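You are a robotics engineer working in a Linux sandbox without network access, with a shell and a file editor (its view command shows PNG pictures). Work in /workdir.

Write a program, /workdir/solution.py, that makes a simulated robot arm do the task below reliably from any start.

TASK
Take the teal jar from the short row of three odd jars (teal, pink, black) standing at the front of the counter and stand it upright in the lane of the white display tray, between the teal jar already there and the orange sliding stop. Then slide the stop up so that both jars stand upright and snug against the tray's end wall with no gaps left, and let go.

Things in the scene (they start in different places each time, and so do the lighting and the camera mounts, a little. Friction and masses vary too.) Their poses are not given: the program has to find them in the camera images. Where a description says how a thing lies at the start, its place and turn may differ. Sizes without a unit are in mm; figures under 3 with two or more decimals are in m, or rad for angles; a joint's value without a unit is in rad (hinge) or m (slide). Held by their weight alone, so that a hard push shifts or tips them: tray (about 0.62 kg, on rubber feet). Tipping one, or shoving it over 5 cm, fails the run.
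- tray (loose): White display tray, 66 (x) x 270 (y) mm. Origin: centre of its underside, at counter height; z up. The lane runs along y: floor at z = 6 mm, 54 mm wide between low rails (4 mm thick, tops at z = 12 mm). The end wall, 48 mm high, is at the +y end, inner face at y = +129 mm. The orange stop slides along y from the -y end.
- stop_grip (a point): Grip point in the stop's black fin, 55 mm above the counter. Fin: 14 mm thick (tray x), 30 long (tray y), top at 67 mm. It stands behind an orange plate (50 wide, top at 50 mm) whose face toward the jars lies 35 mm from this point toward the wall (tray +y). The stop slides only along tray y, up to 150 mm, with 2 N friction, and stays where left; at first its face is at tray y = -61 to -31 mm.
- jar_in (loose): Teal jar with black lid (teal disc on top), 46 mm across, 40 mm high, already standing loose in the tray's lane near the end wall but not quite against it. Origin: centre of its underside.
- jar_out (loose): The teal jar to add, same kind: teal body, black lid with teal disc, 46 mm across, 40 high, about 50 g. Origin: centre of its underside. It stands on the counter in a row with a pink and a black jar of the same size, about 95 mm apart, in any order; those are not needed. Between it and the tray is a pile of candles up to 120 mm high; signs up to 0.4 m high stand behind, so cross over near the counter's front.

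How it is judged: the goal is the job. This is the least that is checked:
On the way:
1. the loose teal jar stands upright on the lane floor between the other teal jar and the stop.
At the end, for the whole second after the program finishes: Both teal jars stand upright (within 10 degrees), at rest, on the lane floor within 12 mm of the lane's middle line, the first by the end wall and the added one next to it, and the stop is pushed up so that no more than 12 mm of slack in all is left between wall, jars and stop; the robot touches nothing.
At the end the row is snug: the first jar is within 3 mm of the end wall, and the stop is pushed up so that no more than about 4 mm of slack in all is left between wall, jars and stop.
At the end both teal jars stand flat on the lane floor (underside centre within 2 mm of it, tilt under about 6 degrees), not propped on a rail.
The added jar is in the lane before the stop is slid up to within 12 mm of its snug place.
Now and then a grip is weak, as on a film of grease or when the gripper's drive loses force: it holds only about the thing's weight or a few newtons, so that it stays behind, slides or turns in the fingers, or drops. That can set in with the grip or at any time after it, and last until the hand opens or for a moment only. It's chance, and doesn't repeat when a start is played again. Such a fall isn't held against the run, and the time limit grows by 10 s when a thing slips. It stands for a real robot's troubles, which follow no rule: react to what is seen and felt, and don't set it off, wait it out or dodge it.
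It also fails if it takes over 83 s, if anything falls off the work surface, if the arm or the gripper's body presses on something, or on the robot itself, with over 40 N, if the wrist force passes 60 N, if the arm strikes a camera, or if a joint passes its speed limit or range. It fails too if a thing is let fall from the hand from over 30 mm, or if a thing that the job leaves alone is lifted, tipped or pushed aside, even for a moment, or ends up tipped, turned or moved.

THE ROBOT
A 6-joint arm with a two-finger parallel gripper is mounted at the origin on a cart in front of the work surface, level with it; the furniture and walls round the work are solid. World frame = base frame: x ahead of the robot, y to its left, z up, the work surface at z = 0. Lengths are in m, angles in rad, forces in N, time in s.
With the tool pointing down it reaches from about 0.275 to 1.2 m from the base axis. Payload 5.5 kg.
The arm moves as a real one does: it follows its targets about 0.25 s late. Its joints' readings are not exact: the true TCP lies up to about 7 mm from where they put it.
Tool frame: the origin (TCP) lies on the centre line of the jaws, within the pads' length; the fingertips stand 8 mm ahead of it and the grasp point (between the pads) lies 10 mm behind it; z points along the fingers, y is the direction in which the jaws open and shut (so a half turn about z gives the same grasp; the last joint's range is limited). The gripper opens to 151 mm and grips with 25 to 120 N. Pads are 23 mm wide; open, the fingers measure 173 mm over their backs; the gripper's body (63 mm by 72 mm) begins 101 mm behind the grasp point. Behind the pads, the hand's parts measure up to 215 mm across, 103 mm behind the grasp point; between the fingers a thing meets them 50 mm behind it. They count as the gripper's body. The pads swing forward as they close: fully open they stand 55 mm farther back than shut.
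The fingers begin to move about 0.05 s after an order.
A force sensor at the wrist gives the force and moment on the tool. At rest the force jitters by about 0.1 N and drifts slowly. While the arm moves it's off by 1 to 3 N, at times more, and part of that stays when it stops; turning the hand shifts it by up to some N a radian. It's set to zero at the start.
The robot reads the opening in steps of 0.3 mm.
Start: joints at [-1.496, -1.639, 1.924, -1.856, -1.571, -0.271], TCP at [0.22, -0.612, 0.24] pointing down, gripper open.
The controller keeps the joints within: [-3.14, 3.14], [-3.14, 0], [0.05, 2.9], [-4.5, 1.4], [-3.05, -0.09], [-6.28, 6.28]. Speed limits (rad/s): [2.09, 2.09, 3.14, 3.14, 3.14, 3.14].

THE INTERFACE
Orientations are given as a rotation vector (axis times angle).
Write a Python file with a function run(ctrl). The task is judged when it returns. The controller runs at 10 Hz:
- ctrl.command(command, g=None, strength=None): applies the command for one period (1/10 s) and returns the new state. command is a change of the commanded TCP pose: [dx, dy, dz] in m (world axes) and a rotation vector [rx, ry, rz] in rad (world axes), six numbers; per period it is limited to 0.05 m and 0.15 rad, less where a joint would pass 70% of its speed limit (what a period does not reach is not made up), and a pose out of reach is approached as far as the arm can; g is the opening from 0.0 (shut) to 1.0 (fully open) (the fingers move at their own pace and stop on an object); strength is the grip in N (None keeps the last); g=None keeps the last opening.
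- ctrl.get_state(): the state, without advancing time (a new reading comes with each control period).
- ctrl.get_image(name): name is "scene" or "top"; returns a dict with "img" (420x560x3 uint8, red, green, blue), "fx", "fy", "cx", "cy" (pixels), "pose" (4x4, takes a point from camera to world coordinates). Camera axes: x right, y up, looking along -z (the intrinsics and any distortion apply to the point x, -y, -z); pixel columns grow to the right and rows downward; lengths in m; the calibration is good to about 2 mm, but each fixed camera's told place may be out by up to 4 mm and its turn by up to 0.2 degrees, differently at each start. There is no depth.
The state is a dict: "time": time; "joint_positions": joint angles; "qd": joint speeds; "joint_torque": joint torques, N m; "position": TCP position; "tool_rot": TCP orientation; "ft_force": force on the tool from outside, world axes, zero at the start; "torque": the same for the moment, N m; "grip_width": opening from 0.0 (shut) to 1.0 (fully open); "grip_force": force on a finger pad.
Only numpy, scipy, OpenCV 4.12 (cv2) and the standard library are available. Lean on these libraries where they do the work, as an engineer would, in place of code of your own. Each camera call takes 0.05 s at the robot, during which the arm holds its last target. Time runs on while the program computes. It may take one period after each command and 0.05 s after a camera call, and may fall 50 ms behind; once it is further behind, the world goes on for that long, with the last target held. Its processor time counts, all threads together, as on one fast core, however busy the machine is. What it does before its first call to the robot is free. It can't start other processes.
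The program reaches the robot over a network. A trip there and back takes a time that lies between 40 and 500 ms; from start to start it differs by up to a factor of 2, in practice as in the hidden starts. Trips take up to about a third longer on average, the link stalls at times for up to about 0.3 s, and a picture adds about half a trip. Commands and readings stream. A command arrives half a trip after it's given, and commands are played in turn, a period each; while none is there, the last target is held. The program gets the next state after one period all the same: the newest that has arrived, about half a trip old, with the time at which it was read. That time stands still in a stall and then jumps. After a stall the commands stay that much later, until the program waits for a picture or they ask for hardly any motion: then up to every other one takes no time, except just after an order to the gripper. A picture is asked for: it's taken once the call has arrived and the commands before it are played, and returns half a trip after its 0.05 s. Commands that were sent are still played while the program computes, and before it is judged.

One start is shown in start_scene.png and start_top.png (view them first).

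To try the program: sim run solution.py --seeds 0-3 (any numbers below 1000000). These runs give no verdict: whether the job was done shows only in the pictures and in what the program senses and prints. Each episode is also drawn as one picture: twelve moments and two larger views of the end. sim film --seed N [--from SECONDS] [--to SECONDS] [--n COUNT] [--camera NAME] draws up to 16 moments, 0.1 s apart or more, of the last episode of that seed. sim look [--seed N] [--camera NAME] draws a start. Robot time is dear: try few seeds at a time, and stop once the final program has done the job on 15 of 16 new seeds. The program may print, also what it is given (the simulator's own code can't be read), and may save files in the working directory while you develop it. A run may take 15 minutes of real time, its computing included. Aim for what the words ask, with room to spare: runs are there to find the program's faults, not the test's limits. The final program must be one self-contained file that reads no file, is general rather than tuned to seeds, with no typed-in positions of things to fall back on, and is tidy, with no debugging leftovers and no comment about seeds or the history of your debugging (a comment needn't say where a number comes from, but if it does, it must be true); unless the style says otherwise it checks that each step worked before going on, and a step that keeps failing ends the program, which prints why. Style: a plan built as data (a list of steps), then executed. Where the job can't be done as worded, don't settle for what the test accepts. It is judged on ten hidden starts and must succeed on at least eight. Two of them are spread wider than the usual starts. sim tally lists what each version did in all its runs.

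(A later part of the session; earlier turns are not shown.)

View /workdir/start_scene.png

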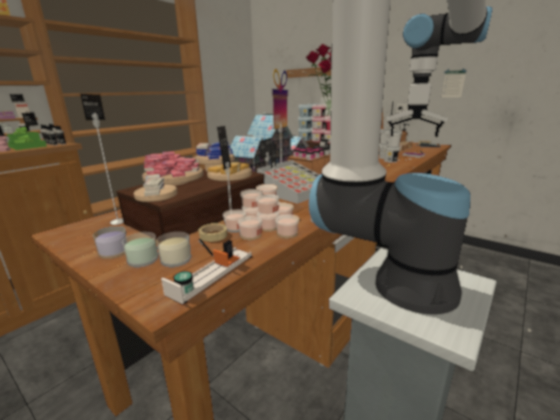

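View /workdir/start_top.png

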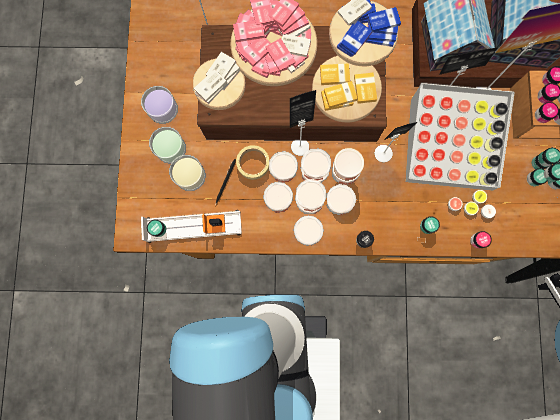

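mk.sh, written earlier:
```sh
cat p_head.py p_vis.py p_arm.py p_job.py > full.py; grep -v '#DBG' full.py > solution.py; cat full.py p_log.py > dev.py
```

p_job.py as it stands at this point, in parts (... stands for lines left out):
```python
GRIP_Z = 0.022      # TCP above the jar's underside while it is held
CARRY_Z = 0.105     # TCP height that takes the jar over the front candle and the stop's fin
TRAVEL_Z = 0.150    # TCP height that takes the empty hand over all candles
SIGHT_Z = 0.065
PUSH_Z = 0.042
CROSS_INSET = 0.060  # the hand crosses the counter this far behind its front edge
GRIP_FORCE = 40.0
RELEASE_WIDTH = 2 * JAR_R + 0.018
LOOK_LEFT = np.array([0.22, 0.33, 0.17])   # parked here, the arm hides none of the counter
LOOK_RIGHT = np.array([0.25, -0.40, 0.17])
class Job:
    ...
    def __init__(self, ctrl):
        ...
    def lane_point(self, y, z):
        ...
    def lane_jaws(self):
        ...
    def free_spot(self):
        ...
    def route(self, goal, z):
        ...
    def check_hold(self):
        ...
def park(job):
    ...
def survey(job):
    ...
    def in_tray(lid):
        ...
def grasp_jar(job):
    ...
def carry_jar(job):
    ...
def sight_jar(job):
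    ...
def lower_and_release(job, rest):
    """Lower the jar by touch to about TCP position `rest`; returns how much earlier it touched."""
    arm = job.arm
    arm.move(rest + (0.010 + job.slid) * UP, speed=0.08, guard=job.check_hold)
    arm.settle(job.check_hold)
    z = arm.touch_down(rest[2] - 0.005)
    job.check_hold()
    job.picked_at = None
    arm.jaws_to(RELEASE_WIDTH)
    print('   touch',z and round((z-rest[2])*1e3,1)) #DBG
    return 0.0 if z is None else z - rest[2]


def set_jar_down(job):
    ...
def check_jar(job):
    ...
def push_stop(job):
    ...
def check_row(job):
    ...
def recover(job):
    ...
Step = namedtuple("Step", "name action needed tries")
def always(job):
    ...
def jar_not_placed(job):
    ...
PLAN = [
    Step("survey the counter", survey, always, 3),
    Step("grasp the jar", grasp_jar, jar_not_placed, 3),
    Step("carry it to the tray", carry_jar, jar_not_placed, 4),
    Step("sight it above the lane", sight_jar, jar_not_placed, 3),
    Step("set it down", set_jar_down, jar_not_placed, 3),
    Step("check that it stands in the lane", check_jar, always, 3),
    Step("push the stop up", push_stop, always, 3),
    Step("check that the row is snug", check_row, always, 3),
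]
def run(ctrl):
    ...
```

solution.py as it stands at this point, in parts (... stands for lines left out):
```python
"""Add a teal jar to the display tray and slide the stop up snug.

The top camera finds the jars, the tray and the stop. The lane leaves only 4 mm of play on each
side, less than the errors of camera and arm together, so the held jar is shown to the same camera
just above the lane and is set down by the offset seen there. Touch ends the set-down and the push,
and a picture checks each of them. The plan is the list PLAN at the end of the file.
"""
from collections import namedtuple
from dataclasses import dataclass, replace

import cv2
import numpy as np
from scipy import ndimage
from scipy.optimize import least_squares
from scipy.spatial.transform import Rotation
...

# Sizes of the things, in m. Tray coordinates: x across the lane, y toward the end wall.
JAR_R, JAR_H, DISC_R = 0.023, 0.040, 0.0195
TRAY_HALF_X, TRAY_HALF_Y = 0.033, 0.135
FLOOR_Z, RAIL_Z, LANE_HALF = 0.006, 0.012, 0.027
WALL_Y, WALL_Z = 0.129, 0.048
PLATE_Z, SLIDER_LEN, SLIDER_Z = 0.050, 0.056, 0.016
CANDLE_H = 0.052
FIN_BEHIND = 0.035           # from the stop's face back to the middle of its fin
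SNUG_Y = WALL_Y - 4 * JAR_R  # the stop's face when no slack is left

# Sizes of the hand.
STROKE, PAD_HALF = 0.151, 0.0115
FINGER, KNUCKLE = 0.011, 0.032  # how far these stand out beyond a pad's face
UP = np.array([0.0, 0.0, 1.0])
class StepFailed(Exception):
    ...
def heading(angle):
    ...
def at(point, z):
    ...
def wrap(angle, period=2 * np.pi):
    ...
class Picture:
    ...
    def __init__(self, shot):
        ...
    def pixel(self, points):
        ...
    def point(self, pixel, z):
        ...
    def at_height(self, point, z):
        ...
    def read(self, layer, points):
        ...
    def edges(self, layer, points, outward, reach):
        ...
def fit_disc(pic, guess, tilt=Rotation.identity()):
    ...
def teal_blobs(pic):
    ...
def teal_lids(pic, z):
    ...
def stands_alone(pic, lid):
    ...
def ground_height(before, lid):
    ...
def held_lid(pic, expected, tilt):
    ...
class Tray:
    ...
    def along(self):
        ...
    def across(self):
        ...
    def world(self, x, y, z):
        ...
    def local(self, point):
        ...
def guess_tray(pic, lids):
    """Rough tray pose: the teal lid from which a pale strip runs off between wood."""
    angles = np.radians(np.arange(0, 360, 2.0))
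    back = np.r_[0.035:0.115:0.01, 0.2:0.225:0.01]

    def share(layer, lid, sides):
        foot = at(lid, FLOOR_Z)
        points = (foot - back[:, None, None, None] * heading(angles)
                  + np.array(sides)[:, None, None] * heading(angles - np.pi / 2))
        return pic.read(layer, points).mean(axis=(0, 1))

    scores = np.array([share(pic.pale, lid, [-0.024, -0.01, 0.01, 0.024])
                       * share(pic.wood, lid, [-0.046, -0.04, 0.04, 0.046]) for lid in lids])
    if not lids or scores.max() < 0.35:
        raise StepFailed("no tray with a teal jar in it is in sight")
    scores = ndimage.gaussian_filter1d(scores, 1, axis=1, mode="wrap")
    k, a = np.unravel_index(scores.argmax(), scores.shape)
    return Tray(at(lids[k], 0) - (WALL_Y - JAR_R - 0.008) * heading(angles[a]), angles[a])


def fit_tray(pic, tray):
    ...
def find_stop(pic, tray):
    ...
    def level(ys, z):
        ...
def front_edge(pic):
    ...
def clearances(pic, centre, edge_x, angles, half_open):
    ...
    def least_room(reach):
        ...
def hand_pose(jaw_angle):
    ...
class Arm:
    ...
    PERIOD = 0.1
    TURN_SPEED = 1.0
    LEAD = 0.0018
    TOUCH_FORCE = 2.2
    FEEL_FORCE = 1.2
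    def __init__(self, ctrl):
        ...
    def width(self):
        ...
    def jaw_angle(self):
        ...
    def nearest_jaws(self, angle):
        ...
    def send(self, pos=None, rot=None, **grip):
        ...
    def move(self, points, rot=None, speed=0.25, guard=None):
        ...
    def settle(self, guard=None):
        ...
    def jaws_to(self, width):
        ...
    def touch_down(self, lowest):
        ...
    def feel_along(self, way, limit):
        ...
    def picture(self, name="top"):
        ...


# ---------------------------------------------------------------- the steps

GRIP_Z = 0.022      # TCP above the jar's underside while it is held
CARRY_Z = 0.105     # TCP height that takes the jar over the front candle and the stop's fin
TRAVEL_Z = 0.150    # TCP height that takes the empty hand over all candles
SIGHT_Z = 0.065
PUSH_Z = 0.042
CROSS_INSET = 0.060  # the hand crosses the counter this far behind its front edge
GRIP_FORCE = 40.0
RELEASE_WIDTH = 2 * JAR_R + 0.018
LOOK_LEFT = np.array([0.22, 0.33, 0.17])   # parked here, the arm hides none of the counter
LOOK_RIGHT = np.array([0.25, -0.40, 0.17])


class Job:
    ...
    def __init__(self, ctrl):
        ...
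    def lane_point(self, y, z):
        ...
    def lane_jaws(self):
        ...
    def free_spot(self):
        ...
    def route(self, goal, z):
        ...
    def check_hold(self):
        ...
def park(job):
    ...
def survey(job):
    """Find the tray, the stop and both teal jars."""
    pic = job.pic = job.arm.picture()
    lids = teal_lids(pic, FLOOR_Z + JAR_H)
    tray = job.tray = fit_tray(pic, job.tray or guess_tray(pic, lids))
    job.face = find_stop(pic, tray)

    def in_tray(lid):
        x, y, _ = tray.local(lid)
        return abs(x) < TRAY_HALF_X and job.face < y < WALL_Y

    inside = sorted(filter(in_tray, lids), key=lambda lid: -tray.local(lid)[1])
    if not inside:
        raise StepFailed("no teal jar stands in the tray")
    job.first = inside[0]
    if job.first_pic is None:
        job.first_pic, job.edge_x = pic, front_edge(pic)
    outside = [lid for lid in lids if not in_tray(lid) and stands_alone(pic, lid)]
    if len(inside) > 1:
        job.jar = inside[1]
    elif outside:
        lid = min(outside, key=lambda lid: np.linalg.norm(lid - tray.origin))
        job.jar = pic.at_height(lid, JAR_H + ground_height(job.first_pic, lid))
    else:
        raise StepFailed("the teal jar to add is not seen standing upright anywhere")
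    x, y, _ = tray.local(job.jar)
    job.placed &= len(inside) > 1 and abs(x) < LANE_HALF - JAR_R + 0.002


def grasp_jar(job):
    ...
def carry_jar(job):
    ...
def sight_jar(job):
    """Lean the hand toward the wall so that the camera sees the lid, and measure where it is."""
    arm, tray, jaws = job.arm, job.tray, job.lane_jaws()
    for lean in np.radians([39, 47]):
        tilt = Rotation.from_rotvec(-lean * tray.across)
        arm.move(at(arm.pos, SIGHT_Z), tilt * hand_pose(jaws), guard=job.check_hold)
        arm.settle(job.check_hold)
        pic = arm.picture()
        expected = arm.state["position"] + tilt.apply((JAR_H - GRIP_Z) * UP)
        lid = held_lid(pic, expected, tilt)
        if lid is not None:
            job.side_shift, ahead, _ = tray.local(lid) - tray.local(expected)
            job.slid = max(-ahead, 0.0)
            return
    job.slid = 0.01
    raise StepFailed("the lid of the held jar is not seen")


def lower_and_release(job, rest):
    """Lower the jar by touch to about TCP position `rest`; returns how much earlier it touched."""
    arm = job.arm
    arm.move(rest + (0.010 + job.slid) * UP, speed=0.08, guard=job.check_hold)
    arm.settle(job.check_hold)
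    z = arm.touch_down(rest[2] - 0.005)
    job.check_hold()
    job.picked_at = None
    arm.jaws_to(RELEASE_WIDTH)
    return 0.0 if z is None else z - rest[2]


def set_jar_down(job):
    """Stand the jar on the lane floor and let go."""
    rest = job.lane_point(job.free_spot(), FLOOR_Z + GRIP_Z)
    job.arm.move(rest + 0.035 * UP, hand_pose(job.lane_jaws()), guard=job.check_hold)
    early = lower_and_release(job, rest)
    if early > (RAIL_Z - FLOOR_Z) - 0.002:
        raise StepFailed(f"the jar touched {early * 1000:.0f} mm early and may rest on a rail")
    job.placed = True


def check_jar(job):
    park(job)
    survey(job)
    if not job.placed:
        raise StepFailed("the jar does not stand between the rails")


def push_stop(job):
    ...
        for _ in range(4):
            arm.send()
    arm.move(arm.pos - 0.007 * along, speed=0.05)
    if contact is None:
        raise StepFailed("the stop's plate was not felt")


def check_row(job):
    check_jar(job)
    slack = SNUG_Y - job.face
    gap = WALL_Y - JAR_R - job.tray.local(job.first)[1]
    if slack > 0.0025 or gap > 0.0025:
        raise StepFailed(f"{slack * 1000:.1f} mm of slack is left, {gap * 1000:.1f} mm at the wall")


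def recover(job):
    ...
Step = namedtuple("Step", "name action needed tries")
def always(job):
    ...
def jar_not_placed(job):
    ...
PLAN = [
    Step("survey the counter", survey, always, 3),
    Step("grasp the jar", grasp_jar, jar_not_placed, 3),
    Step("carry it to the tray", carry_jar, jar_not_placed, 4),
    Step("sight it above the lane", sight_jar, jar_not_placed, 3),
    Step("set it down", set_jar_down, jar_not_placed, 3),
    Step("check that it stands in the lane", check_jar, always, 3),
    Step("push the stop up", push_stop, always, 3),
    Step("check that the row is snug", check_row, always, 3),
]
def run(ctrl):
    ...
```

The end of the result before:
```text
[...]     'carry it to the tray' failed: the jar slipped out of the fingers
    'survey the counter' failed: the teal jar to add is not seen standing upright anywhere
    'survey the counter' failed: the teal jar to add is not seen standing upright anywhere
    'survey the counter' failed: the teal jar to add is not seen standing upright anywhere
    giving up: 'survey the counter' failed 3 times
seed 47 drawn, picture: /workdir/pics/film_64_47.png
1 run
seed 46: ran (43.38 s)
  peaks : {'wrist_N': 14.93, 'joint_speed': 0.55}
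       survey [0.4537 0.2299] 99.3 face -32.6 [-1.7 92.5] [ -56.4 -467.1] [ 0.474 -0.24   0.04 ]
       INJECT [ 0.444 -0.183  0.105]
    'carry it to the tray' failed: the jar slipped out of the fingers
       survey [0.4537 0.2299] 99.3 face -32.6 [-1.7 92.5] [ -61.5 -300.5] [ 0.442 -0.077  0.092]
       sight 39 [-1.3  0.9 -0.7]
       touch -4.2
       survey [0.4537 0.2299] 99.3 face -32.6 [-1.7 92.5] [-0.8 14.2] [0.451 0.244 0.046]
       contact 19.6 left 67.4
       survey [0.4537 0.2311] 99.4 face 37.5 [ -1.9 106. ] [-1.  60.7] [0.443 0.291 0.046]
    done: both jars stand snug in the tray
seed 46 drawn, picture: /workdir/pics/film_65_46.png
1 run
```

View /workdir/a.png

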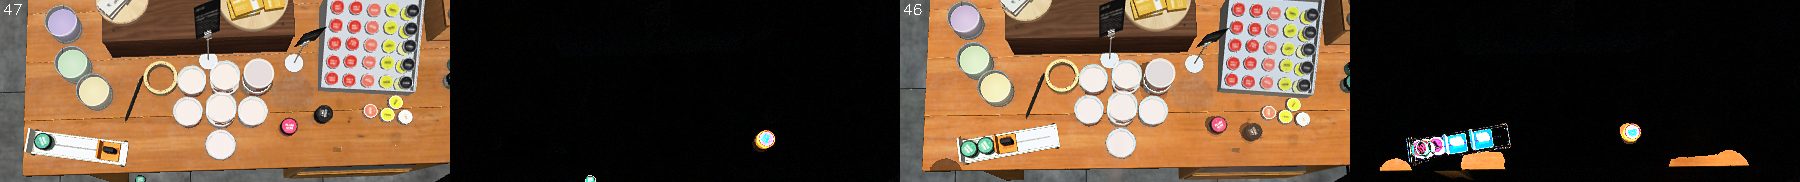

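```bash
cd /workdir; python3 - <<'E'
def ed(f,*P):
    s=open(f).read()
    for a,b in P:
        assert a in s,a
        s=s.replace(a,b)
    open(f,'w').write(s)
ed('p_head.py',("CANDLE_H = 0.052","CANDLE_H = 0.056"),("""Touch ends the set-down and the push,
and a picture checks each of them.""","""Touch ends the set-down and finds
the stop, and a picture checks each result."""))
ed('p_job.py',("if not in_tray(lid) and stands_alone(pic, lid)]","\n               if lid[0] > job.edge_x and not in_tray(lid) and stands_alone(pic, lid)]"),
("for lid in lids \n","for lid in lids\n"),
('''    if slack > 0.0025 or gap > 0.0025:
        raise StepFailed(f"{slack * 1000:.1f} mm of slack is left, {gap * 1000:.1f} mm at the wall")
''','''    across = [round(float(job.tray.local(lid)[0]) * 1000, 1) for lid in (job.first, job.jar)]
    print(f"slack {slack * 1000:.1f} mm, at the wall {gap * 1000:.1f} mm, jars off centre {across} mm")
    if max(slack, gap) > 0.0025:
        raise StepFailed("the row is not snug")
'''),
('''def check_row(job):
''','''def check_row(job):
    """Look again: both jars in the lane, and no slack left."""
'''),
('''def check_jar(job):
''','''def check_jar(job):
    """Look again: the added jar must stand between the rails, the first jar and the stop."""
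'''),
('''    if early > (RAIL_Z''','''    if early > (RAIL_Z'''),
('''    arm.settle(job.check_hold)
    z = arm.touch_down(rest[2] - 0.005)
''','''    arm.settle(job.check_hold)
    z = arm.touch_down(rest[2] - 0.005)  # None if a weak grip lets the jar ride up unfelt
'''),
("    print('   touch'","    print('   touch'"),
("SIGHT_Z = 0.065\nPUSH_Z = 0.042\nCROSS_INSET = 0.060  #","SIGHT_Z = 0.065     # TCP height at which the held jar is shown to the camera\nPUSH_Z = 0.042      # TCP height that puts the fingertips behind the stop's plate\nCROSS_INSET = 0.06  #"),
)
E
sh mk.sh; cat solution.py; awk 'length>105' solution.py; python3 -m pyflakes solution.py 2>&1 | head
```

```text
"""Add a teal jar to the display tray and slide the stop up snug.

The top camera finds the jars, the tray and the stop. The lane leaves only 4 mm of play on each
side, less than the errors of camera and arm together, so the held jar is shown to the same camera
just above the lane and is set down by the offset seen there. Touch ends the set-down and finds
the stop, and a picture checks each result. The plan is the list PLAN at the end of the file.
"""
from collections import namedtuple
from dataclasses import dataclass, replace

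import cv2
import numpy as np
from scipy import ndimage
from scipy.optimize import least_squares
from scipy.spatial.transform import Rotation

cv2.setNumThreads(1)

# Sizes of the things, in m. Tray coordinates: x across the lane, y toward the end wall.
JAR_R, JAR_H, DISC_R = 0.023, 0.040, 0.0195
TRAY_HALF_X, TRAY_HALF_Y = 0.033, 0.135
FLOOR_Z, RAIL_Z, LANE_HALF = 0.006, 0.012, 0.027
WALL_Y, WALL_Z = 0.129, 0.048
PLATE_Z, SLIDER_LEN, SLIDER_Z = 0.050, 0.056, 0.016
CANDLE_H = 0.056
FIN_BEHIND = 0.035           # from the stop's face back to the middle of its fin
SNUG_Y = WALL_Y - 4 * JAR_R  # the stop's face when no slack is left

# Sizes of the hand.
STROKE, PAD_HALF = 0.151, 0.0115
FINGER, KNUCKLE = 0.011, 0.032  # how far these stand out beyond a pad's face

UP = np.array([0.0, 0.0, 1.0])


class StepFailed(Exception):
    """A step did not do what it should."""


def heading(angle):
    """Level unit vector(s) at the given angle from world x."""
    return np.stack([np.cos(angle), np.sin(angle), np.zeros_like(angle)], axis=-1)


def at(point, z):
    """The point straight above or below `point` at height z."""
    return np.array([point[0], point[1], z])


def wrap(angle, period=2 * np.pi):
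    return (angle + period / 2) % period - period / 2


# ---------------------------------------------------------------- seeing

class Picture:
    """A camera image that is read by world coordinates."""

    def __init__(self, shot):
        self.rgb = shot["img"].astype(np.float32)
        self.rot, self.eye = shot["pose"][:3, :3], shot["pose"][:3, 3]
        self.focal = np.array([shot["fx"], -shot["fy"]])
        self.centre = np.array([shot["cx"], shot["cy"]])
        red, green, blue = np.moveaxis(self.rgb + 1, -1, 0)
        self.red, self.green, self.blue = red, green, blue
        # Colour ratios hold in shadow as in light.
        self.teal = (green > 1.25 * red + 8) & (green > blue) & (blue > 0.55 * green)
        self.wood = (red > 1.22 * green) & (green > 1.15 * blue) & (green > 0.45 * red)
        self.pale = (blue > 0.62 * red) & (red > 0.8 * green) & (green > 75)

    def pixel(self, points):
        local = (points - self.eye) @ self.rot
        return self.centre + self.focal * local[..., :2] / -local[..., 2:]

    def point(self, pixel, z):
        """The point at height z that is seen at this pixel."""
        return self.at_height(self.eye + self.rot @ np.r_[(pixel - self.centre) / self.focal, -1], z)

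    def at_height(self, point, z):
        """The point at height z on the line of sight through `point`."""
        return self.eye + (point - self.eye) * (z - self.eye[2]) / (point[2] - self.eye[2])

    def read(self, layer, points):
        uv = self.pixel(points)
        return ndimage.map_coordinates(layer, [uv[..., 1], uv[..., 0]], np.float32, order=1,
                                       mode="nearest")

    def edges(self, layer, points, outward, reach):
        """Steepest fall of `layer` within `reach` of each point along `outward`: (offset, fall)."""
        step = 0.00025
        offsets = np.arange(-reach, reach + step / 2, step)
        outward = np.broadcast_to(outward, points.shape)
        profile = self.read(layer, points[:, None] + offsets[:, None] * outward[:, None])
        fall = -ndimage.gaussian_filter1d(profile, 5, order=1, mode="nearest") * 0.004 / step
        return offsets[fall.argmax(axis=1)], fall.max(axis=1)


def fit_disc(pic, guess, tilt=Rotation.identity()):
    """Centre of the teal lid disc near `guess`, in the plane through it; None if it is no disc."""
    rays = tilt.apply(heading(np.linspace(0, 2 * np.pi, 48, endpoint=False)))
    plane = tilt.apply(np.eye(3)[:2])
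    centre = np.array(guess, float)
    for reach in (0.008, 0.005, 0.004):
        offset, fall = pic.edges(pic.green, centre + DISC_R * rays, rays, reach)
        inside = pic.read(pic.teal, centre + (DISC_R + offset - 0.003)[:, None] * rays)
        good = (fall > 25) & (inside > 0.5)
        if good.sum() < 20:
            return None
        rim = ((DISC_R + offset)[:, None] * rays)[good] @ plane.T
        fit = least_squares(lambda c: (np.linalg.norm(rim - c, axis=1) - DISC_R) / 0.0007,
                            np.zeros(2), loss="cauchy", x_scale=0.001)
        centre += fit.x @ plane
    return centre if (np.abs(fit.fun) < 2).sum() >= 22 else None


def teal_blobs(pic):
    """Pixel centres of the teal patches."""
    count, _, stats, centres = cv2.connectedComponentsWithStats(pic.teal.astype(np.uint8))
    return [centres[k] for k in range(1, count) if stats[k, cv2.CC_STAT_AREA] >= 12]


def teal_lids(pic, z):
    """Centres of the level teal lids, taken to be at height z."""
    lids = []
    for blob in teal_blobs(pic):
        lid = fit_disc(pic, pic.point(blob, z))
        if lid is not None and all(np.linalg.norm(lid - other) > JAR_R for other in lids):
            lids.append(lid)
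    return lids


def stands_alone(pic, lid):
    """No other teal round this lid, as there is in the packed displays."""
    ring = np.linspace(0.038, 0.06, 6)[:, None, None] * heading(np.linspace(0, 2 * np.pi, 60))
    return pic.read(pic.teal, lid + ring).mean() < 0.03


def ground_height(before, lid):
    """Height of what the jar with this lid stands on: a candle, if one was seen there before."""
    patch = np.linspace(0, 0.012, 4)[:, None, None] * heading(np.linspace(0, 2 * np.pi, 16))
    was_there = before.read(before.teal, lid + 1.5 * patch).mean() > 0.05
    return CANDLE_H if not was_there and before.read(before.pale, lid + patch).mean() > 0.25 else 0.0


def held_lid(pic, expected, tilt):
    """Centre of the tilted lid that is nearest to where it is expected, or None."""
    plane = tilt.apply(np.eye(3)[:2])
    rays = tilt.apply(heading(np.linspace(0, 2 * np.pi, 32, endpoint=False)))
    shifts = np.mgrid[-0.016:0.0161:0.002, -0.026:0.0261:0.002].reshape(2, -1).T
    centres = expected + shifts @ plane
    rim = centres[:, None] + (DISC_R - 0.004) * rays
    outside = centres[:, None] + (DISC_R + 0.003) * rays
    score = (pic.read(pic.teal, rim) - pic.read(pic.teal, outside)).mean(axis=1)
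    return fit_disc(pic, centres[score.argmax()], tilt)


@dataclass(frozen=True)
class Tray:
    origin: np.ndarray
    angle: float  # of the lane, toward the wall

    @property
    def along(self):
        return heading(self.angle)

    @property
    def across(self):
        return heading(self.angle - np.pi / 2)

    def world(self, x, y, z):
        local = np.stack(np.broadcast_arrays(x, y, z), axis=-1)
        return self.origin + local @ np.array([self.across, self.along, UP])

    def local(self, point):
        return np.array([self.across, self.along, UP]) @ (point - self.origin)


def guess_tray(pic, lids):
    """Rough tray pose: the teal lid from which a pale strip runs off between wood."""
    angles = np.radians(np.arange(0, 360, 2.0))
    back = np.r_[0.035:0.115:0.01, 0.2:0.225:0.01]

    def share(layer, lid, sides):
        foot = at(lid, FLOOR_Z)
        points = (foot - back[:, None, None, None] * heading(angles)
                  + np.array(sides)[:, None, None] * heading(angles - np.pi / 2))
        return pic.read(layer, points).mean(axis=(0, 1))

    scores = np.array([share(pic.pale, lid, [-0.024, -0.01, 0.01, 0.024])
                       * share(pic.wood, lid, [-0.046, -0.04, 0.04, 0.046]) for lid in lids])
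    if not lids or scores.max() < 0.35:
        raise StepFailed("no tray with a teal jar in it is in sight")
    scores = ndimage.gaussian_filter1d(scores, 1, axis=1, mode="wrap")
    k, a = np.unravel_index(scores.argmax(), scores.shape)
    return Tray(at(lids[k], 0) - (WALL_Y - JAR_R - 0.008) * heading(angles[a]), angles[a])


def fit_tray(pic, tray):
    """Refine the tray pose on its two long edges and its two ends."""
    ys, xs = np.linspace(-0.11, 0.105, 44), np.linspace(-0.022, 0.022, 11)
    sides = np.repeat([-1.0, 1.0], len(ys))
    ys = np.tile(ys, 2)
    layer = pic.blue + 100 * np.minimum(pic.blue / pic.red, 0.8) * ~pic.wood
    for reach in (0.012, 0.005, 0.004):
        offset, fall = pic.edges(layer, tray.world(sides * TRAY_HALF_X, ys, FLOOR_Z / 2),
                                 sides[:, None] * tray.across, reach)
        weight = (fall > 25) / 0.0007
        fit = least_squares(lambda p: weight * (offset - sides * (p[0] - p[1] * ys) - p[2]),
                            np.zeros(3), loss="soft_l1", x_scale=0.001)
        tray = Tray(tray.origin + fit.x[0] * tray.across, tray.angle + fit.x[1])
        wall, _ = pic.edges(pic.blue, tray.world(xs, TRAY_HALF_Y, WALL_Z), tray.along, 1.5 * reach)
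        tail, _ = pic.edges(layer, tray.world(xs, -TRAY_HALF_Y, FLOOR_Z / 2), -tray.along, 1.5 * reach)
        wall, tail = np.median(wall), np.median(tail)
        tray = replace(tray, origin=tray.origin + (wall - tail) / 2 * tray.along)
    on_edge = ((weight > 0) & (np.abs(fit.fun) < 2)).mean()
    if on_edge < 0.6 or abs(fit.x[2]) > 0.003 or abs(wall + tail) > 0.006:
        raise StepFailed("the tray's outline does not fit the picture")
    return tray


def find_stop(pic, tray):
    """Tray y of the stop's face, from the front and back edges of the orange slider."""
    orange = (pic.red - pic.blue) / (pic.red + pic.blue + 20)
    xs = np.r_[-0.019:-0.0135:0.001, 0.014:0.0195:0.001]

    def level(ys, z):
        return pic.read(orange, tray.world(xs[:, None, None], ys, z)).mean(axis=(0, 2))

    faces = np.arange(-0.072, 0.1, 0.001)[:, None]
    score = (level(faces - np.linspace(0.005, SLIDER_LEN - 0.005, 12), SLIDER_Z)
             - level(faces + [0.003, 0.005], PLATE_Z) / 2
             - level(faces - SLIDER_LEN - [0.003, 0.005], SLIDER_Z) / 2)
    if score.max() < 0.2:
        raise StepFailed("the stop is not in sight")
    face = faces[score.argmax(), 0]
    layer = pic.red - pic.blue
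    front, _ = pic.edges(layer, tray.world(xs, face, PLATE_Z), tray.along, 0.006)
    back, _ = pic.edges(layer, tray.world(xs, face - SLIDER_LEN, SLIDER_Z), -tray.along, 0.006)
    return face + (np.median(front) - np.median(back)) / 2


def front_edge(pic):
    """World x of the counter's front edge."""
    xs, ys = np.arange(0.2, 0.7, 0.002), np.arange(-0.6, 0.4, 0.005)
    grid = np.stack(np.broadcast_arrays(xs[:, None], ys, 0.0), axis=-1)
    share = pic.read(pic.wood, grid).mean(axis=1)
    return xs[ndimage.gaussian_filter1d(share, 2, order=1).argmax()]


def clearances(pic, centre, edge_x, angles, half_open):
    """For each jaw direction, the room between the open fingers round a jar and other things."""
    cell, half = 0.002, 70
    span = np.arange(-half, half + 1) * cell
    grid = np.stack(np.broadcast_arrays(span[:, None], span, 0.0), axis=-1)
    points = grid + centre
    foot = pic.at_height(centre - JAR_H * UP, centre[2]) - centre
    taken = pic.read(pic.wood, points) < 0.5
    taken &= points[..., 0] > edge_x + 0.003
    for own in (np.zeros(3), foot):
        taken &= np.linalg.norm(grid - own, axis=-1) > JAR_R + 0.004
    taken = ndimage.binary_opening(taken, np.ones((4, 4)))  # drops seams and stains in the wood
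    room = ndimage.distance_transform_edt(~taken) * cell

    def least_room(reach):
        out = np.linspace(JAR_R, reach, 8)
        out = np.r_[-out, out][:, None, None, None]
        side = np.array([-PAD_HALF, 0, PAD_HALF])[:, None, None]
        ij = (out * heading(angles) + side * heading(angles + np.pi / 2)) / cell + half
        return ndimage.map_coordinates(room, [ij[..., 0], ij[..., 1]], order=1).min(axis=(0, 1))

    # The knuckles stand farther out than the fingers, but higher than most things.
    return np.minimum(least_room(half_open + FINGER), least_room(half_open + KNUCKLE) + 0.009)

# ---------------------------------------------------------------- moving

def hand_pose(jaw_angle):
    """Tool pointing down, jaws opening along `jaw_angle`."""
    jaws = heading(jaw_angle)
    return Rotation.from_matrix(np.column_stack([np.cross(jaws, -UP), jaws, -UP]))


class Arm:
    """Keeps the commanded pose and streams smooth moves to the controller."""

    PERIOD = 0.1
    TURN_SPEED = 1.0
    LEAD = 0.0018
    TOUCH_FORCE = 2.2
    FEEL_FORCE = 1.2

    def __init__(self, ctrl):
        self.ctrl = ctrl
        self.state = ctrl.get_state()
        self.pos = np.array(self.state["position"])
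        self.rot = Rotation.from_rotvec(self.state["tool_rot"])

    @property
    def width(self):
        return self.state["grip_width"] * STROKE

    @property
    def jaw_angle(self):
        x, y, _ = self.rot.apply([0, 1, 0])
        return np.arctan2(y, x)

    def nearest_jaws(self, angle):
        """Of the two jaw angles that give the same grasp, the nearer."""
        return self.jaw_angle + wrap(angle - self.jaw_angle, np.pi)

    def send(self, pos=None, rot=None, **grip):
        pos = self.pos if pos is None else pos
        rot = self.rot if rot is None else rot
        self.state = self.ctrl.command(np.r_[pos - self.pos, (rot * self.rot.inv()).as_rotvec()], **grip)
        self.pos, self.rot = pos, rot

    def move(self, points, rot=None, speed=0.25, guard=None):
        """Go through the points with eased start and end, turning to `rot` on the way."""
        path = np.vstack([self.pos, points])
        marks = np.r_[0, np.cumsum(np.linalg.norm(np.diff(path, axis=0), axis=1) + 1e-9)]
        start = self.rot
        turn = np.zeros(3) if rot is None else (rot * start.inv()).as_rotvec()
        count = int(max(marks[-1] / speed, np.linalg.norm(turn) / self.TURN_SPEED) / self.PERIOD) + 1
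        pace = np.convolve(np.ones(count), np.ones(4))
        for done in np.cumsum(pace) / pace.sum():
            pos = np.array([np.interp(done * marks[-1], marks, axis) for axis in path.T])
            self.send(pos, Rotation.from_rotvec(done * turn) * start)
            if guard:
                guard()

    def settle(self, guard=None):
        """Wait until the arm is read at rest on its target."""
        for _ in range(25):
            off = np.linalg.norm(self.state["position"] - self.pos)
            if off < 0.001 and np.abs(self.state["qd"]).max() < 0.015:
                return
            self.send()
            if guard:
                guard()
        raise StepFailed(f"the arm stays {off * 1000:.0f} mm off its target")

    def jaws_to(self, width):
        """Order an opening and wait until the fingers are there."""
        self.send(g=width / STROKE)
        for _ in range(25):
            if abs(self.width - width) < 0.003:
                return
            self.send()
        raise StepFailed("the fingers do not reach their opening")

    def touch_down(self, lowest):
        """Descend until something bears the hand; returns the TCP height there, or None.

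        The arm is stiff and its readings come late, so the target is never put more than LEAD
        below the last height read: that bounds the force whatever the delay.
        """
        free = self.state["ft_force"][2]
        for _ in range(150):
            z, force = self.state["position"][2], self.state["ft_force"][2] - free
            if force > self.TOUCH_FORCE:
                self.send(at(self.pos, z))
                return z
            if z < lowest:
                break
            self.send(at(self.pos, z - self.LEAD))
        return None

    def feel_along(self, way, limit):
        """Creep along `way` until something yields under a light push; returns where it began."""
        rest = []
        for _ in range(3):
            self.send()
            rest.append(self.state["ft_force"])
        start, pressed = self.pos, []
        clear = self.state["position"]
        while (clear - start) @ way < limit and (self.pos - start) @ way < limit + 0.012:
            last = self.state["time"]
            self.send(self.pos + 0.0008 * way)
            if self.state["time"] == last:
                continue
            if (np.mean(rest, axis=0) - self.state["ft_force"])[:2] @ way[:2] < self.FEEL_FORCE:
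                clear, pressed = self.state["position"], []
            else:
                pressed.append(self.state["position"])
                if len(pressed) == 3:
                    return (clear + pressed[0]) / 2
        return None

    def picture(self, name="top"):
        return Picture(self.ctrl.get_image(name))


# ---------------------------------------------------------------- the steps

GRIP_Z = 0.022      # TCP above the jar's underside while it is held
CARRY_Z = 0.105     # TCP height that takes the jar over the front candle and the stop's fin
TRAVEL_Z = 0.150    # TCP height that takes the empty hand over all candles
SIGHT_Z = 0.065     # TCP height at which the held jar is shown to the camera
PUSH_Z = 0.042      # TCP height that puts the fingertips behind the stop's plate
CROSS_INSET = 0.06  # the hand crosses the counter this far behind its front edge
GRIP_FORCE = 40.0
RELEASE_WIDTH = 2 * JAR_R + 0.018
LOOK_LEFT = np.array([0.22, 0.33, 0.17])   # parked here, the arm hides none of the counter
LOOK_RIGHT = np.array([0.25, -0.40, 0.17])


class Job:
    """What is known so far, shared by the steps."""

    def __init__(self, ctrl):
        self.arm = Arm(ctrl)
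        self.pic = None          # latest picture with the arm out of the way
        self.tray = None
        self.edge_x = None       # world x of the counter's front edge
        self.first_pic = None    # the scene before anything was moved
        self.face = None         # tray y of the stop's face
        self.first = None        # lid centre of the jar by the wall
        self.jar = None          # lid centre of the jar to add
        self.side_shift = 0.0    # camera minus arm, across the lane
        self.picked_at = None    # TCP position at the grasp; None when the hand is empty
        self.slid = 0.0          # how far the jar may have slid down in the fingers
        self.placed = False

    def lane_point(self, y, z):
        """The arm's position for a point on the lane's middle line."""
        return self.tray.world(-self.side_shift, y, z)

    def lane_jaws(self):
        return self.arm.nearest_jaws(self.tray.angle - np.pi / 2)

    def free_spot(self):
        """Tray y midway between the first jar and the stop."""
        return (self.tray.local(self.first)[1] - JAR_R + self.face) / 2

    def route(self, goal, z):
        """Waypoints to above `goal`: up, then along the counter's front if the way is long."""
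        here, x = self.arm.pos, self.edge_x + CROSS_INSET
        points = [at(here, z)] if here[2] < z else []
        if abs(goal[1] - here[1]) > 0.2 and here[0] > self.edge_x:
            toward = 0.04 * np.sign(goal[1] - here[1])
            points += [[x, here[1] + toward, z], [x, goal[1] - 2 * toward, z]]
        elif here[1] * goal[1] < 0:
            points.append([x, 0.0, z])
        return points + [at(goal, z)]

    def check_hold(self):
        if self.arm.width < 2 * JAR_R - 0.012:
            self.picked_at = None
            raise StepFailed("the jar slipped out of the fingers")


def park(job):
    """Rise and move the hand out of the top camera's way."""
    arm = job.arm
    goal = LOOK_LEFT if arm.pos[1] > -0.1 else LOOK_RIGHT
    if np.linalg.norm(arm.pos - goal) > 0.01:
        arm.move(at(arm.pos, max(arm.pos[2], 0.10)), speed=0.2)
        arm.move([at(arm.pos, max(arm.pos[2], TRAVEL_Z)), goal], hand_pose(arm.jaw_angle), speed=0.3)
        for _ in range(2):
            arm.send()


def survey(job):
    """Find the tray, the stop and both teal jars."""
    pic = job.pic = job.arm.picture()
    lids = teal_lids(pic, FLOOR_Z + JAR_H)
    tray = job.tray = fit_tray(pic, job.tray or guess_tray(pic, lids))
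    job.face = find_stop(pic, tray)

    def in_tray(lid):
        x, y, _ = tray.local(lid)
        return abs(x) < TRAY_HALF_X and job.face < y < WALL_Y

    inside = sorted(filter(in_tray, lids), key=lambda lid: -tray.local(lid)[1])
    if not inside:
        raise StepFailed("no teal jar stands in the tray")
    job.first = inside[0]
    if job.first_pic is None:
        job.first_pic, job.edge_x = pic, front_edge(pic)
    outside = [lid for lid in lids
               if lid[0] > job.edge_x and not in_tray(lid) and stands_alone(pic, lid)]
    if len(inside) > 1:
        job.jar = inside[1]
    elif outside:
        lid = min(outside, key=lambda lid: np.linalg.norm(lid - tray.origin))
        job.jar = pic.at_height(lid, JAR_H + ground_height(job.first_pic, lid))
    else:
        raise StepFailed("the teal jar to add is not seen standing upright anywhere")
    x, y, _ = tray.local(job.jar)
    job.placed &= len(inside) > 1 and abs(x) < LANE_HALF - JAR_R + 0.002


def grasp_jar(job):
    """Take the jar from above, with the jaws turned to where there is most room."""
    arm, half_open = job.arm, 0.040
    if job.jar[2] > JAR_H + RAIL_Z:  # dropped on a candle: the rest of the pile is behind it
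        jaws = arm.nearest_jaws(np.pi / 2)
    elif job.jar[2] > JAR_H + FLOOR_Z / 2:
        jaws = job.lane_jaws()
    else:
        angles = arm.jaw_angle + np.radians(np.arange(-90, 90, 5.0))
        room = clearances(job.pic, job.jar, job.edge_x, angles, half_open)
        best = np.argmax(np.minimum(room, 0.035) - 0.001 * np.abs(angles - arm.jaw_angle))
        jaws = angles[best]
        half_open -= np.clip((half_open - JAR_R - room[best]) / 2, 0, 0.008)
    goal = job.jar + (GRIP_Z - JAR_H) * UP - job.side_shift * job.tray.across
    arm.send(g=2 * half_open / STROKE, strength=GRIP_FORCE)
    arm.move(job.route(goal, TRAVEL_Z), hand_pose(jaws), speed=0.3)
    arm.move(goal + 0.04 * UP, speed=0.2)
    arm.move(goal, speed=0.08)
    arm.settle()
    for _ in range(3):
        for width in np.r_[2 * half_open:2 * JAR_R + 0.005:-0.007, 0.050:0.040:-0.0025, 0.0]:
            arm.send(g=width / STROKE)
        for _ in range(10):
            if arm.state["grip_force"] > 0.7 * GRIP_FORCE or arm.width < JAR_R:
                break
            arm.send()
        if abs(arm.width - 2 * JAR_R) > 0.006:
            raise StepFailed("the fingers did not close on the jar")
        if arm.state["grip_force"] > 0.5 * GRIP_FORCE:
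            job.picked_at, job.slid = goal, 0.0
            return
        print("the grip is weak: opening and gripping again")
        half_open = JAR_R + 0.007
        arm.jaws_to(2 * half_open)
    raise StepFailed("the grip stays weak")


def carry_jar(job):
    """Lift the jar and bring it over the free part of the lane."""
    arm = job.arm
    arm.move(at(arm.pos, CARRY_Z), speed=0.12, guard=job.check_hold)
    goal = job.lane_point(job.free_spot(), CARRY_Z)
    arm.move(job.route(goal, CARRY_Z), hand_pose(job.lane_jaws()), speed=0.22, guard=job.check_hold)


def sight_jar(job):
    """Lean the hand toward the wall so that the camera sees the lid, and measure where it is."""
    arm, tray, jaws = job.arm, job.tray, job.lane_jaws()
    for lean in np.radians([39, 47]):
        tilt = Rotation.from_rotvec(-lean * tray.across)
        arm.move(at(arm.pos, SIGHT_Z), tilt * hand_pose(jaws), guard=job.check_hold)
        arm.settle(job.check_hold)
        pic = arm.picture()
        expected = arm.state["position"] + tilt.apply((JAR_H - GRIP_Z) * UP)
        lid = held_lid(pic, expected, tilt)
        if lid is not None:
            job.side_shift, ahead, _ = tray.local(lid) - tray.local(expected)
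            job.slid = max(-ahead, 0.0)
            return
    job.slid = 0.01
    raise StepFailed("the lid of the held jar is not seen")


def lower_and_release(job, rest):
    """Lower the jar by touch to about TCP position `rest`; returns how much earlier it touched."""
    arm = job.arm
    arm.move(rest + (0.010 + job.slid) * UP, speed=0.08, guard=job.check_hold)
    arm.settle(job.check_hold)
    z = arm.touch_down(rest[2] - 0.005)  # None if a weak grip lets the jar ride up unfelt
    job.check_hold()
    job.picked_at = None
    arm.jaws_to(RELEASE_WIDTH)
    return 0.0 if z is None else z - rest[2]


def set_jar_down(job):
    """Stand the jar on the lane floor and let go."""
    rest = job.lane_point(job.free_spot(), FLOOR_Z + GRIP_Z)
    job.arm.move(rest + 0.035 * UP, hand_pose(job.lane_jaws()), guard=job.check_hold)
    early = lower_and_release(job, rest)
    if early > (RAIL_Z - FLOOR_Z) - 0.002:
        raise StepFailed(f"the jar touched {early * 1000:.0f} mm early and may rest on a rail")
    job.placed = True


def check_jar(job):
    """Look again: the added jar must stand between the rails, the first jar and the stop."""
    park(job)
    survey(job)
    if not job.placed:
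        raise StepFailed("the jar does not stand between the rails")


def push_stop(job):
    """Straddle the fin, feel for the back of the plate, and push it on by the slack seen.

    The tray slides at little more force than the stop, so force cannot tell when the row is snug.
    The push slopes down a little: the fingers' drag then holds the tray down, not up.
    """
    arm, along = job.arm, job.tray.along
    start = job.lane_point(job.face - FIN_BEHIND, PUSH_Z)
    arm.send(g=0.032 / STROKE)
    arm.move([at(start, 0.12), at(start, 0.09)], hand_pose(job.lane_jaws()), speed=0.3)
    arm.move(start, speed=0.08)
    arm.settle()
    way = along - 0.07 * UP
    contact = arm.feel_along(way, FIN_BEHIND - PAD_HALF + 0.010)
    if contact is not None:
        left = SNUG_Y - job.face + 0.003 - (arm.pos - contact) @ along
        for length, speed in ((left - 0.008, 0.05), (min(left, 0.008), 0.015)):
            if length > 0:
                arm.move(arm.pos + length * way, speed=speed)
        for _ in range(4):
            arm.send()
    arm.move(arm.pos - 0.007 * along, speed=0.05)
    if contact is None:
        raise StepFailed("the stop's plate was not felt")


def check_row(job):
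    """Look again: both jars in the lane, and no slack left."""
    check_jar(job)
    slack = SNUG_Y - job.face
    gap = WALL_Y - JAR_R - job.tray.local(job.first)[1]
    across = [round(float(job.tray.local(lid)[0]) * 1000, 1) for lid in (job.first, job.jar)]
    print(f"slack {slack * 1000:.1f} mm, at the wall {gap * 1000:.1f} mm, jars off centre {across} mm")
    if max(slack, gap) > 0.0025:
        raise StepFailed("the row is not snug")


def recover(job):
    """After a failed step: put back what is held, open the hand and clear the view."""
    arm = job.arm
    try:
        if job.picked_at is not None:
            arm.move(at(arm.pos, CARRY_Z), hand_pose(arm.jaw_angle), guard=job.check_hold)
            arm.move(job.route(job.picked_at, CARRY_Z), guard=job.check_hold)
            lower_and_release(job, job.picked_at)
        elif arm.state["grip_force"] > 0 and arm.width > JAR_R:
            arm.jaws_to(RELEASE_WIDTH)
    except StepFailed as why:
        print(f"while recovering: {why}")
    park(job)


# ---------------------------------------------------------------- the plan

Step = namedtuple("Step", "name action needed tries")


def always(job):
    return True


def jar_not_placed(job):
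    return not job.placed


PLAN = [
    Step("survey the counter", survey, always, 3),
    Step("grasp the jar", grasp_jar, jar_not_placed, 3),
    Step("carry it to the tray", carry_jar, jar_not_placed, 4),
    Step("sight it above the lane", sight_jar, jar_not_placed, 3),
    Step("set it down", set_jar_down, jar_not_placed, 3),
    Step("check that it stands in the lane", check_jar, always, 3),
    Step("push the stop up", push_stop, always, 3),
    Step("check that the row is snug", check_row, always, 3),
]


def run(ctrl):
    """Execute PLAN. A failed step starts it over from a new survey, skipping what is done."""
    job = Job(ctrl)
    failures = dict.fromkeys(PLAN, 0)
    while True:
        try:
            for step in PLAN:
                if step.needed(job):
                    print(f"{job.arm.state['time']:5.1f} s  {step.name}")
                    step.action(job)
            print("done: both jars stand snug in the tray")
            return
        except StepFailed as why:
            print(f"'{step.name}' failed: {why}")
            failures[step] += 1
            recover(job)
            if failures[step] == step.tries:
                print(f"giving up: '{step.name}' failed {step.tries} times")
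                return
```

```bash
cd /workdir; python3 - <<'E'
def ed(f,*P):
    s=open(f).read()
    for a,b in P:
        assert a in s,a
        s=s.replace(a,b)
    open(f,'w').write(s)
ed('p_arm.py',('''picture(self, name="top")''','picture(self)'),('get_image(name)','get_image("top")'),('# ---------------------------------------------------------------- moving','\n# ---------------------------------------------------------------- moving'))
ed('p_job.py',('''    x, y, _ = tray.local(job.jar)
    job.placed &= len(inside) > 1 and abs(x) <''','''    job.placed &= len(inside) > 1 and abs(tray.local(job.jar)[0]) <'''))
ed('p_vis.py',('''        self.rgb = shot["img"].astype(np.float32)
''',''),('self.rgb + 1','shot["img"].astype(np.float32) + 1'))
E
sh mk.sh; sim run solution.py --seeds 7000-7007 > v1.txt; grep -v -E ' s  (survey|grasp|carry|sight|set|check|push)|printed' v1.txt | sed 's/(forces smoothed.*limit)//'
```

```text
seed 7000: ran (33.5 s)
  peaks : {'wrist_N': 14.05, 'joint_speed': 0.33}
    slack -0.3 mm, at the wall 0.1 mm, jars off centre [0.2, -0.5] mm
    done: both jars stand snug in the tray
seed 7001: ran (35.15 s)
  peaks : {'wrist_N': 14.29, 'joint_speed': 0.29}
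    slack 0.2 mm, at the wall 0.5 mm, jars off centre [-1.9, -0.5] mm
    done: both jars stand snug in the tray
seed 7002: ran (33.85 s)
  peaks : {'wrist_N': 13.82, 'joint_speed': 0.34}
    slack 0.5 mm, at the wall 0.5 mm, jars off centre [0.1, -0.8] mm
    done: both jars stand snug in the tray
seed 7003: ran (34.34 s)
  peaks : {'wrist_N': 11.36, 'joint_speed': 0.33}
    slack -0.1 mm, at the wall -0.1 mm, jars off centre [1.6, -0.7] mm
    done: both jars stand snug in the tray
seed 7004: ran (32.44 s)
  peaks : {'wrist_N': 13.28, 'joint_speed': 0.26}
    slack 0.6 mm, at the wall -0.1 mm, jars off centre [-0.8, -1.0] mm
    done: both jars stand snug in the tray
seed 7005: ran (35.93 s)
  peaks : {'wrist_N': 14.29, 'joint_speed': 0.3}
    slack -0.2 mm, at the wall 0.1 mm, jars off centre [-1.7, -0.1] mm
    done: both jars stand snug in the tray
seed 7006: ran (33.25 s)
  peaks : {'wrist_N': 7.41, 'joint_speed': 0.31}
    slack -0.7 mm, at the wall -0.1 mm, jars off centre [-2.4, 0.0] mm
    done: both jars stand snug in the tray
seed 7007: ran (34.45 s)
  peaks : {'wrist_N': 15.59, 'joint_speed': 0.3}
    slack -0.3 mm, at the wall -0.3 mm, jars off centre [-1.6, -0.3] mm
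    done: both jars stand snug in the tray
seed 7000 drawn, picture: /workdir/pics/film_73_7000.png
seed 7001 drawn, picture: /workdir/pics/film_73_7001.png
seed 7002 drawn, picture: /workdir/pics/film_73_7002.png
seed 7003 drawn, picture: /workdir/pics/film_73_7003.png
seed 7004 drawn, picture: /workdir/pics/film_73_7004.png
seed 7005 drawn, picture: /workdir/pics/film_73_7005.png
seed 7006 drawn, picture: /workdir/pics/film_73_7006.png
seed 7007 drawn, picture: /workdir/pics/film_73_7007.png
8 run
```

```bash
cd /workdir; sim run solution.py --seeds 7008-7015 > v2.txt; grep -v -E ' s  (survey|grasp|carry|sight|set|check|push)|printed|drawn' v2.txt | sed 's/(forces smoothed.*limit)//'; python3 -c "
import cv2,numpy as np,glob
o=[]
for s in range(7000,7016):
    i=cv2.imread(glob.glob(f'pics/film_*_{s}.png')[0])
    a=cv2.resize(i[820:970,90:560],None,fx=1.1,fy=1.1);b=cv2.resize(i[915:1025,745:900],(232,165),interpolation=cv2.INTER_CUBIC)
    r=np.hstack([a,b]);cv2.putText(r,str(s),(2,14),0,.5,(255,255,255));o.append(r)
cv2.imwrite('a.png',np.vstack([np.hstack(o[k:k+2]) for k in range(0,16,2)]))"; sim tally
```

View /workdir/a.png

```text
seed 7008: ran (32.67 s)
  peaks : {'wrist_N': 13.73, 'joint_speed': 0.34}
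    slack -0.6 mm, at the wall -0.2 mm, jars off centre [1.1, -1.3] mm
    done: both jars stand snug in the tray
seed 7009: ran (34.8 s, 0.11 s of it while the program computed)
  peaks : {'wrist_N': 16.02, 'joint_speed': 0.27}
    slack -0.1 mm, at the wall 0.1 mm, jars off centre [-1.1, -0.7] mm
    done: both jars stand snug in the tray
seed 7010: ran (32.77 s)
  peaks : {'wrist_N': 15.19, 'joint_speed': 0.28}
    slack 0.1 mm, at the wall 0.3 mm, jars off centre [1.6, -0.1] mm
    done: both jars stand snug in the tray
seed 7011: ran (34.86 s)
  peaks : {'wrist_N': 15.92, 'joint_speed': 0.28}
    slack -0.5 mm, at the wall 0.2 mm, jars off centre [1.8, -0.3] mm
    done: both jars stand snug in the tray
seed 7012: ran (37.32 s)
  peaks : {'wrist_N': 11.73, 'joint_speed': 0.27}
    slack 0.2 mm, at the wall 0.4 mm, jars off centre [-1.1, -0.0] mm
    done: both jars stand snug in the tray
seed 7013: ran (33.75 s)
  peaks : {'wrist_N': 17.27, 'joint_speed': 0.33}
    slack -0.4 mm, at the wall -0.3 mm, jars off centre [0.5, -0.4] mm
    done: both jars stand snug in the tray
seed 7014: ran (48.96 s)
  peaks : {'wrist_N': 15.6, 'joint_speed': 0.38}
    'set it down' failed: the jar touched 5 mm early and may rest on a rail
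    slack -0.6 mm, at the wall -0.5 mm, jars off centre [-1.5, -0.8] mm
    done: both jars stand snug in the tray
seed 7015: ran (34.81 s, 0.09 s of it while the program computed)
  peaks : {'wrist_N': 16.79, 'joint_speed': 0.24}
    slack -0.3 mm, at the wall 0.2 mm, jars off centre [0.3, -0.9] mm
    done: both jars stand snug in the tray
8 run
versions 1-4: 34 runs
version 5, dev.py: 6 runs, on seeds 14,20,23-24,28,30; peak wrist force 20 N, highest fall 0 mm, largest shift of a thing to be left alone 0 mm
version 6, dev.py: 12 runs, on seeds 40-51; peak wrist force 23 N, highest fall 0 mm, largest shift of a thing to be left alone 0 mm
version 7, drop_test.py: 1 runs, on seeds 45; peak wrist force 7 N, highest fall 28 mm, largest shift of a thing to be left alone 5 mm
version 8, drop_test.py: 1 runs, on seeds 47; peak wrist force 65 N, highest fall 12 mm, largest shift of a thing to be left alone 0 mm
version 9, drop_test.py: 1 runs, on seeds 48; peak wrist force 8 N, highest fall 0 mm, largest shift of a thing to be left alone 0 mm
version 10, dev.py: 4 runs, on seeds 147,189,222-223; peak wrist force 19 N, highest fall 0 mm, largest shift of a thing to be left alone 0 mm
version 11, drop_test.py: 1 runs, on seeds 47; peak wrist force 8 N, highest fall 13 mm, largest shift of a thing to be left alone 0 mm
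version 12, drop_test.py: 2 runs, on seeds 48-49; peak wrist force 16 N, highest fall 13 mm, largest shift of a thing to be left alone 0 mm
version 13, drop_test.py: 1 runs, on seeds 50; peak wrist force 8 N, highest fall 0 mm, largest shift of a thing to be left alone 0 mm
version 14, drop_test.py: 1 runs, on seeds 47; peak wrist force 8 N, highest fall 895 mm, largest shift of a thing to be left alone 0 mm
version 15, drop_test.py: 1 runs, on seeds 46; peak wrist force 15 N, highest fall 10 mm, largest shift of a thing to be left alone 0 mm
version 16, solution.py as it stands: 16 runs, on seeds 7000-7015; peak wrist force 17 N, highest fall 0 mm, largest shift of a thing to be left alone 0 mm
```

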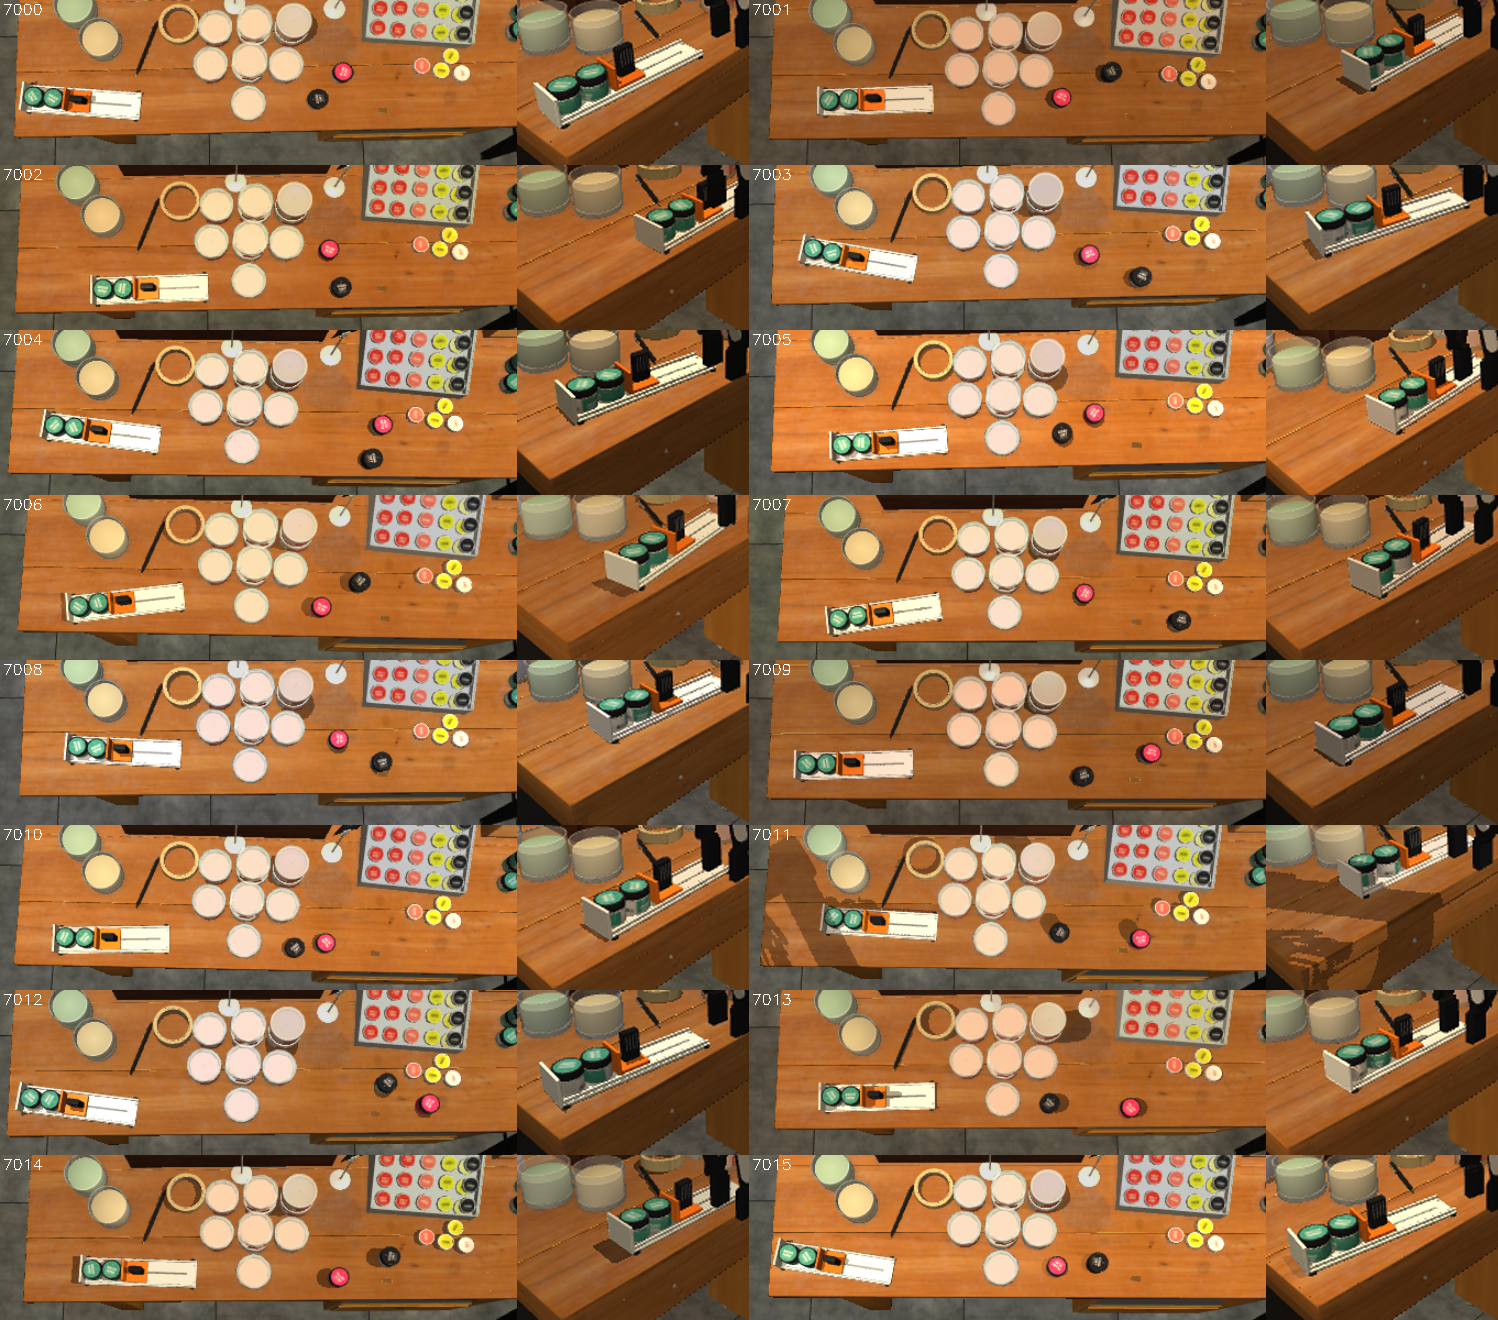

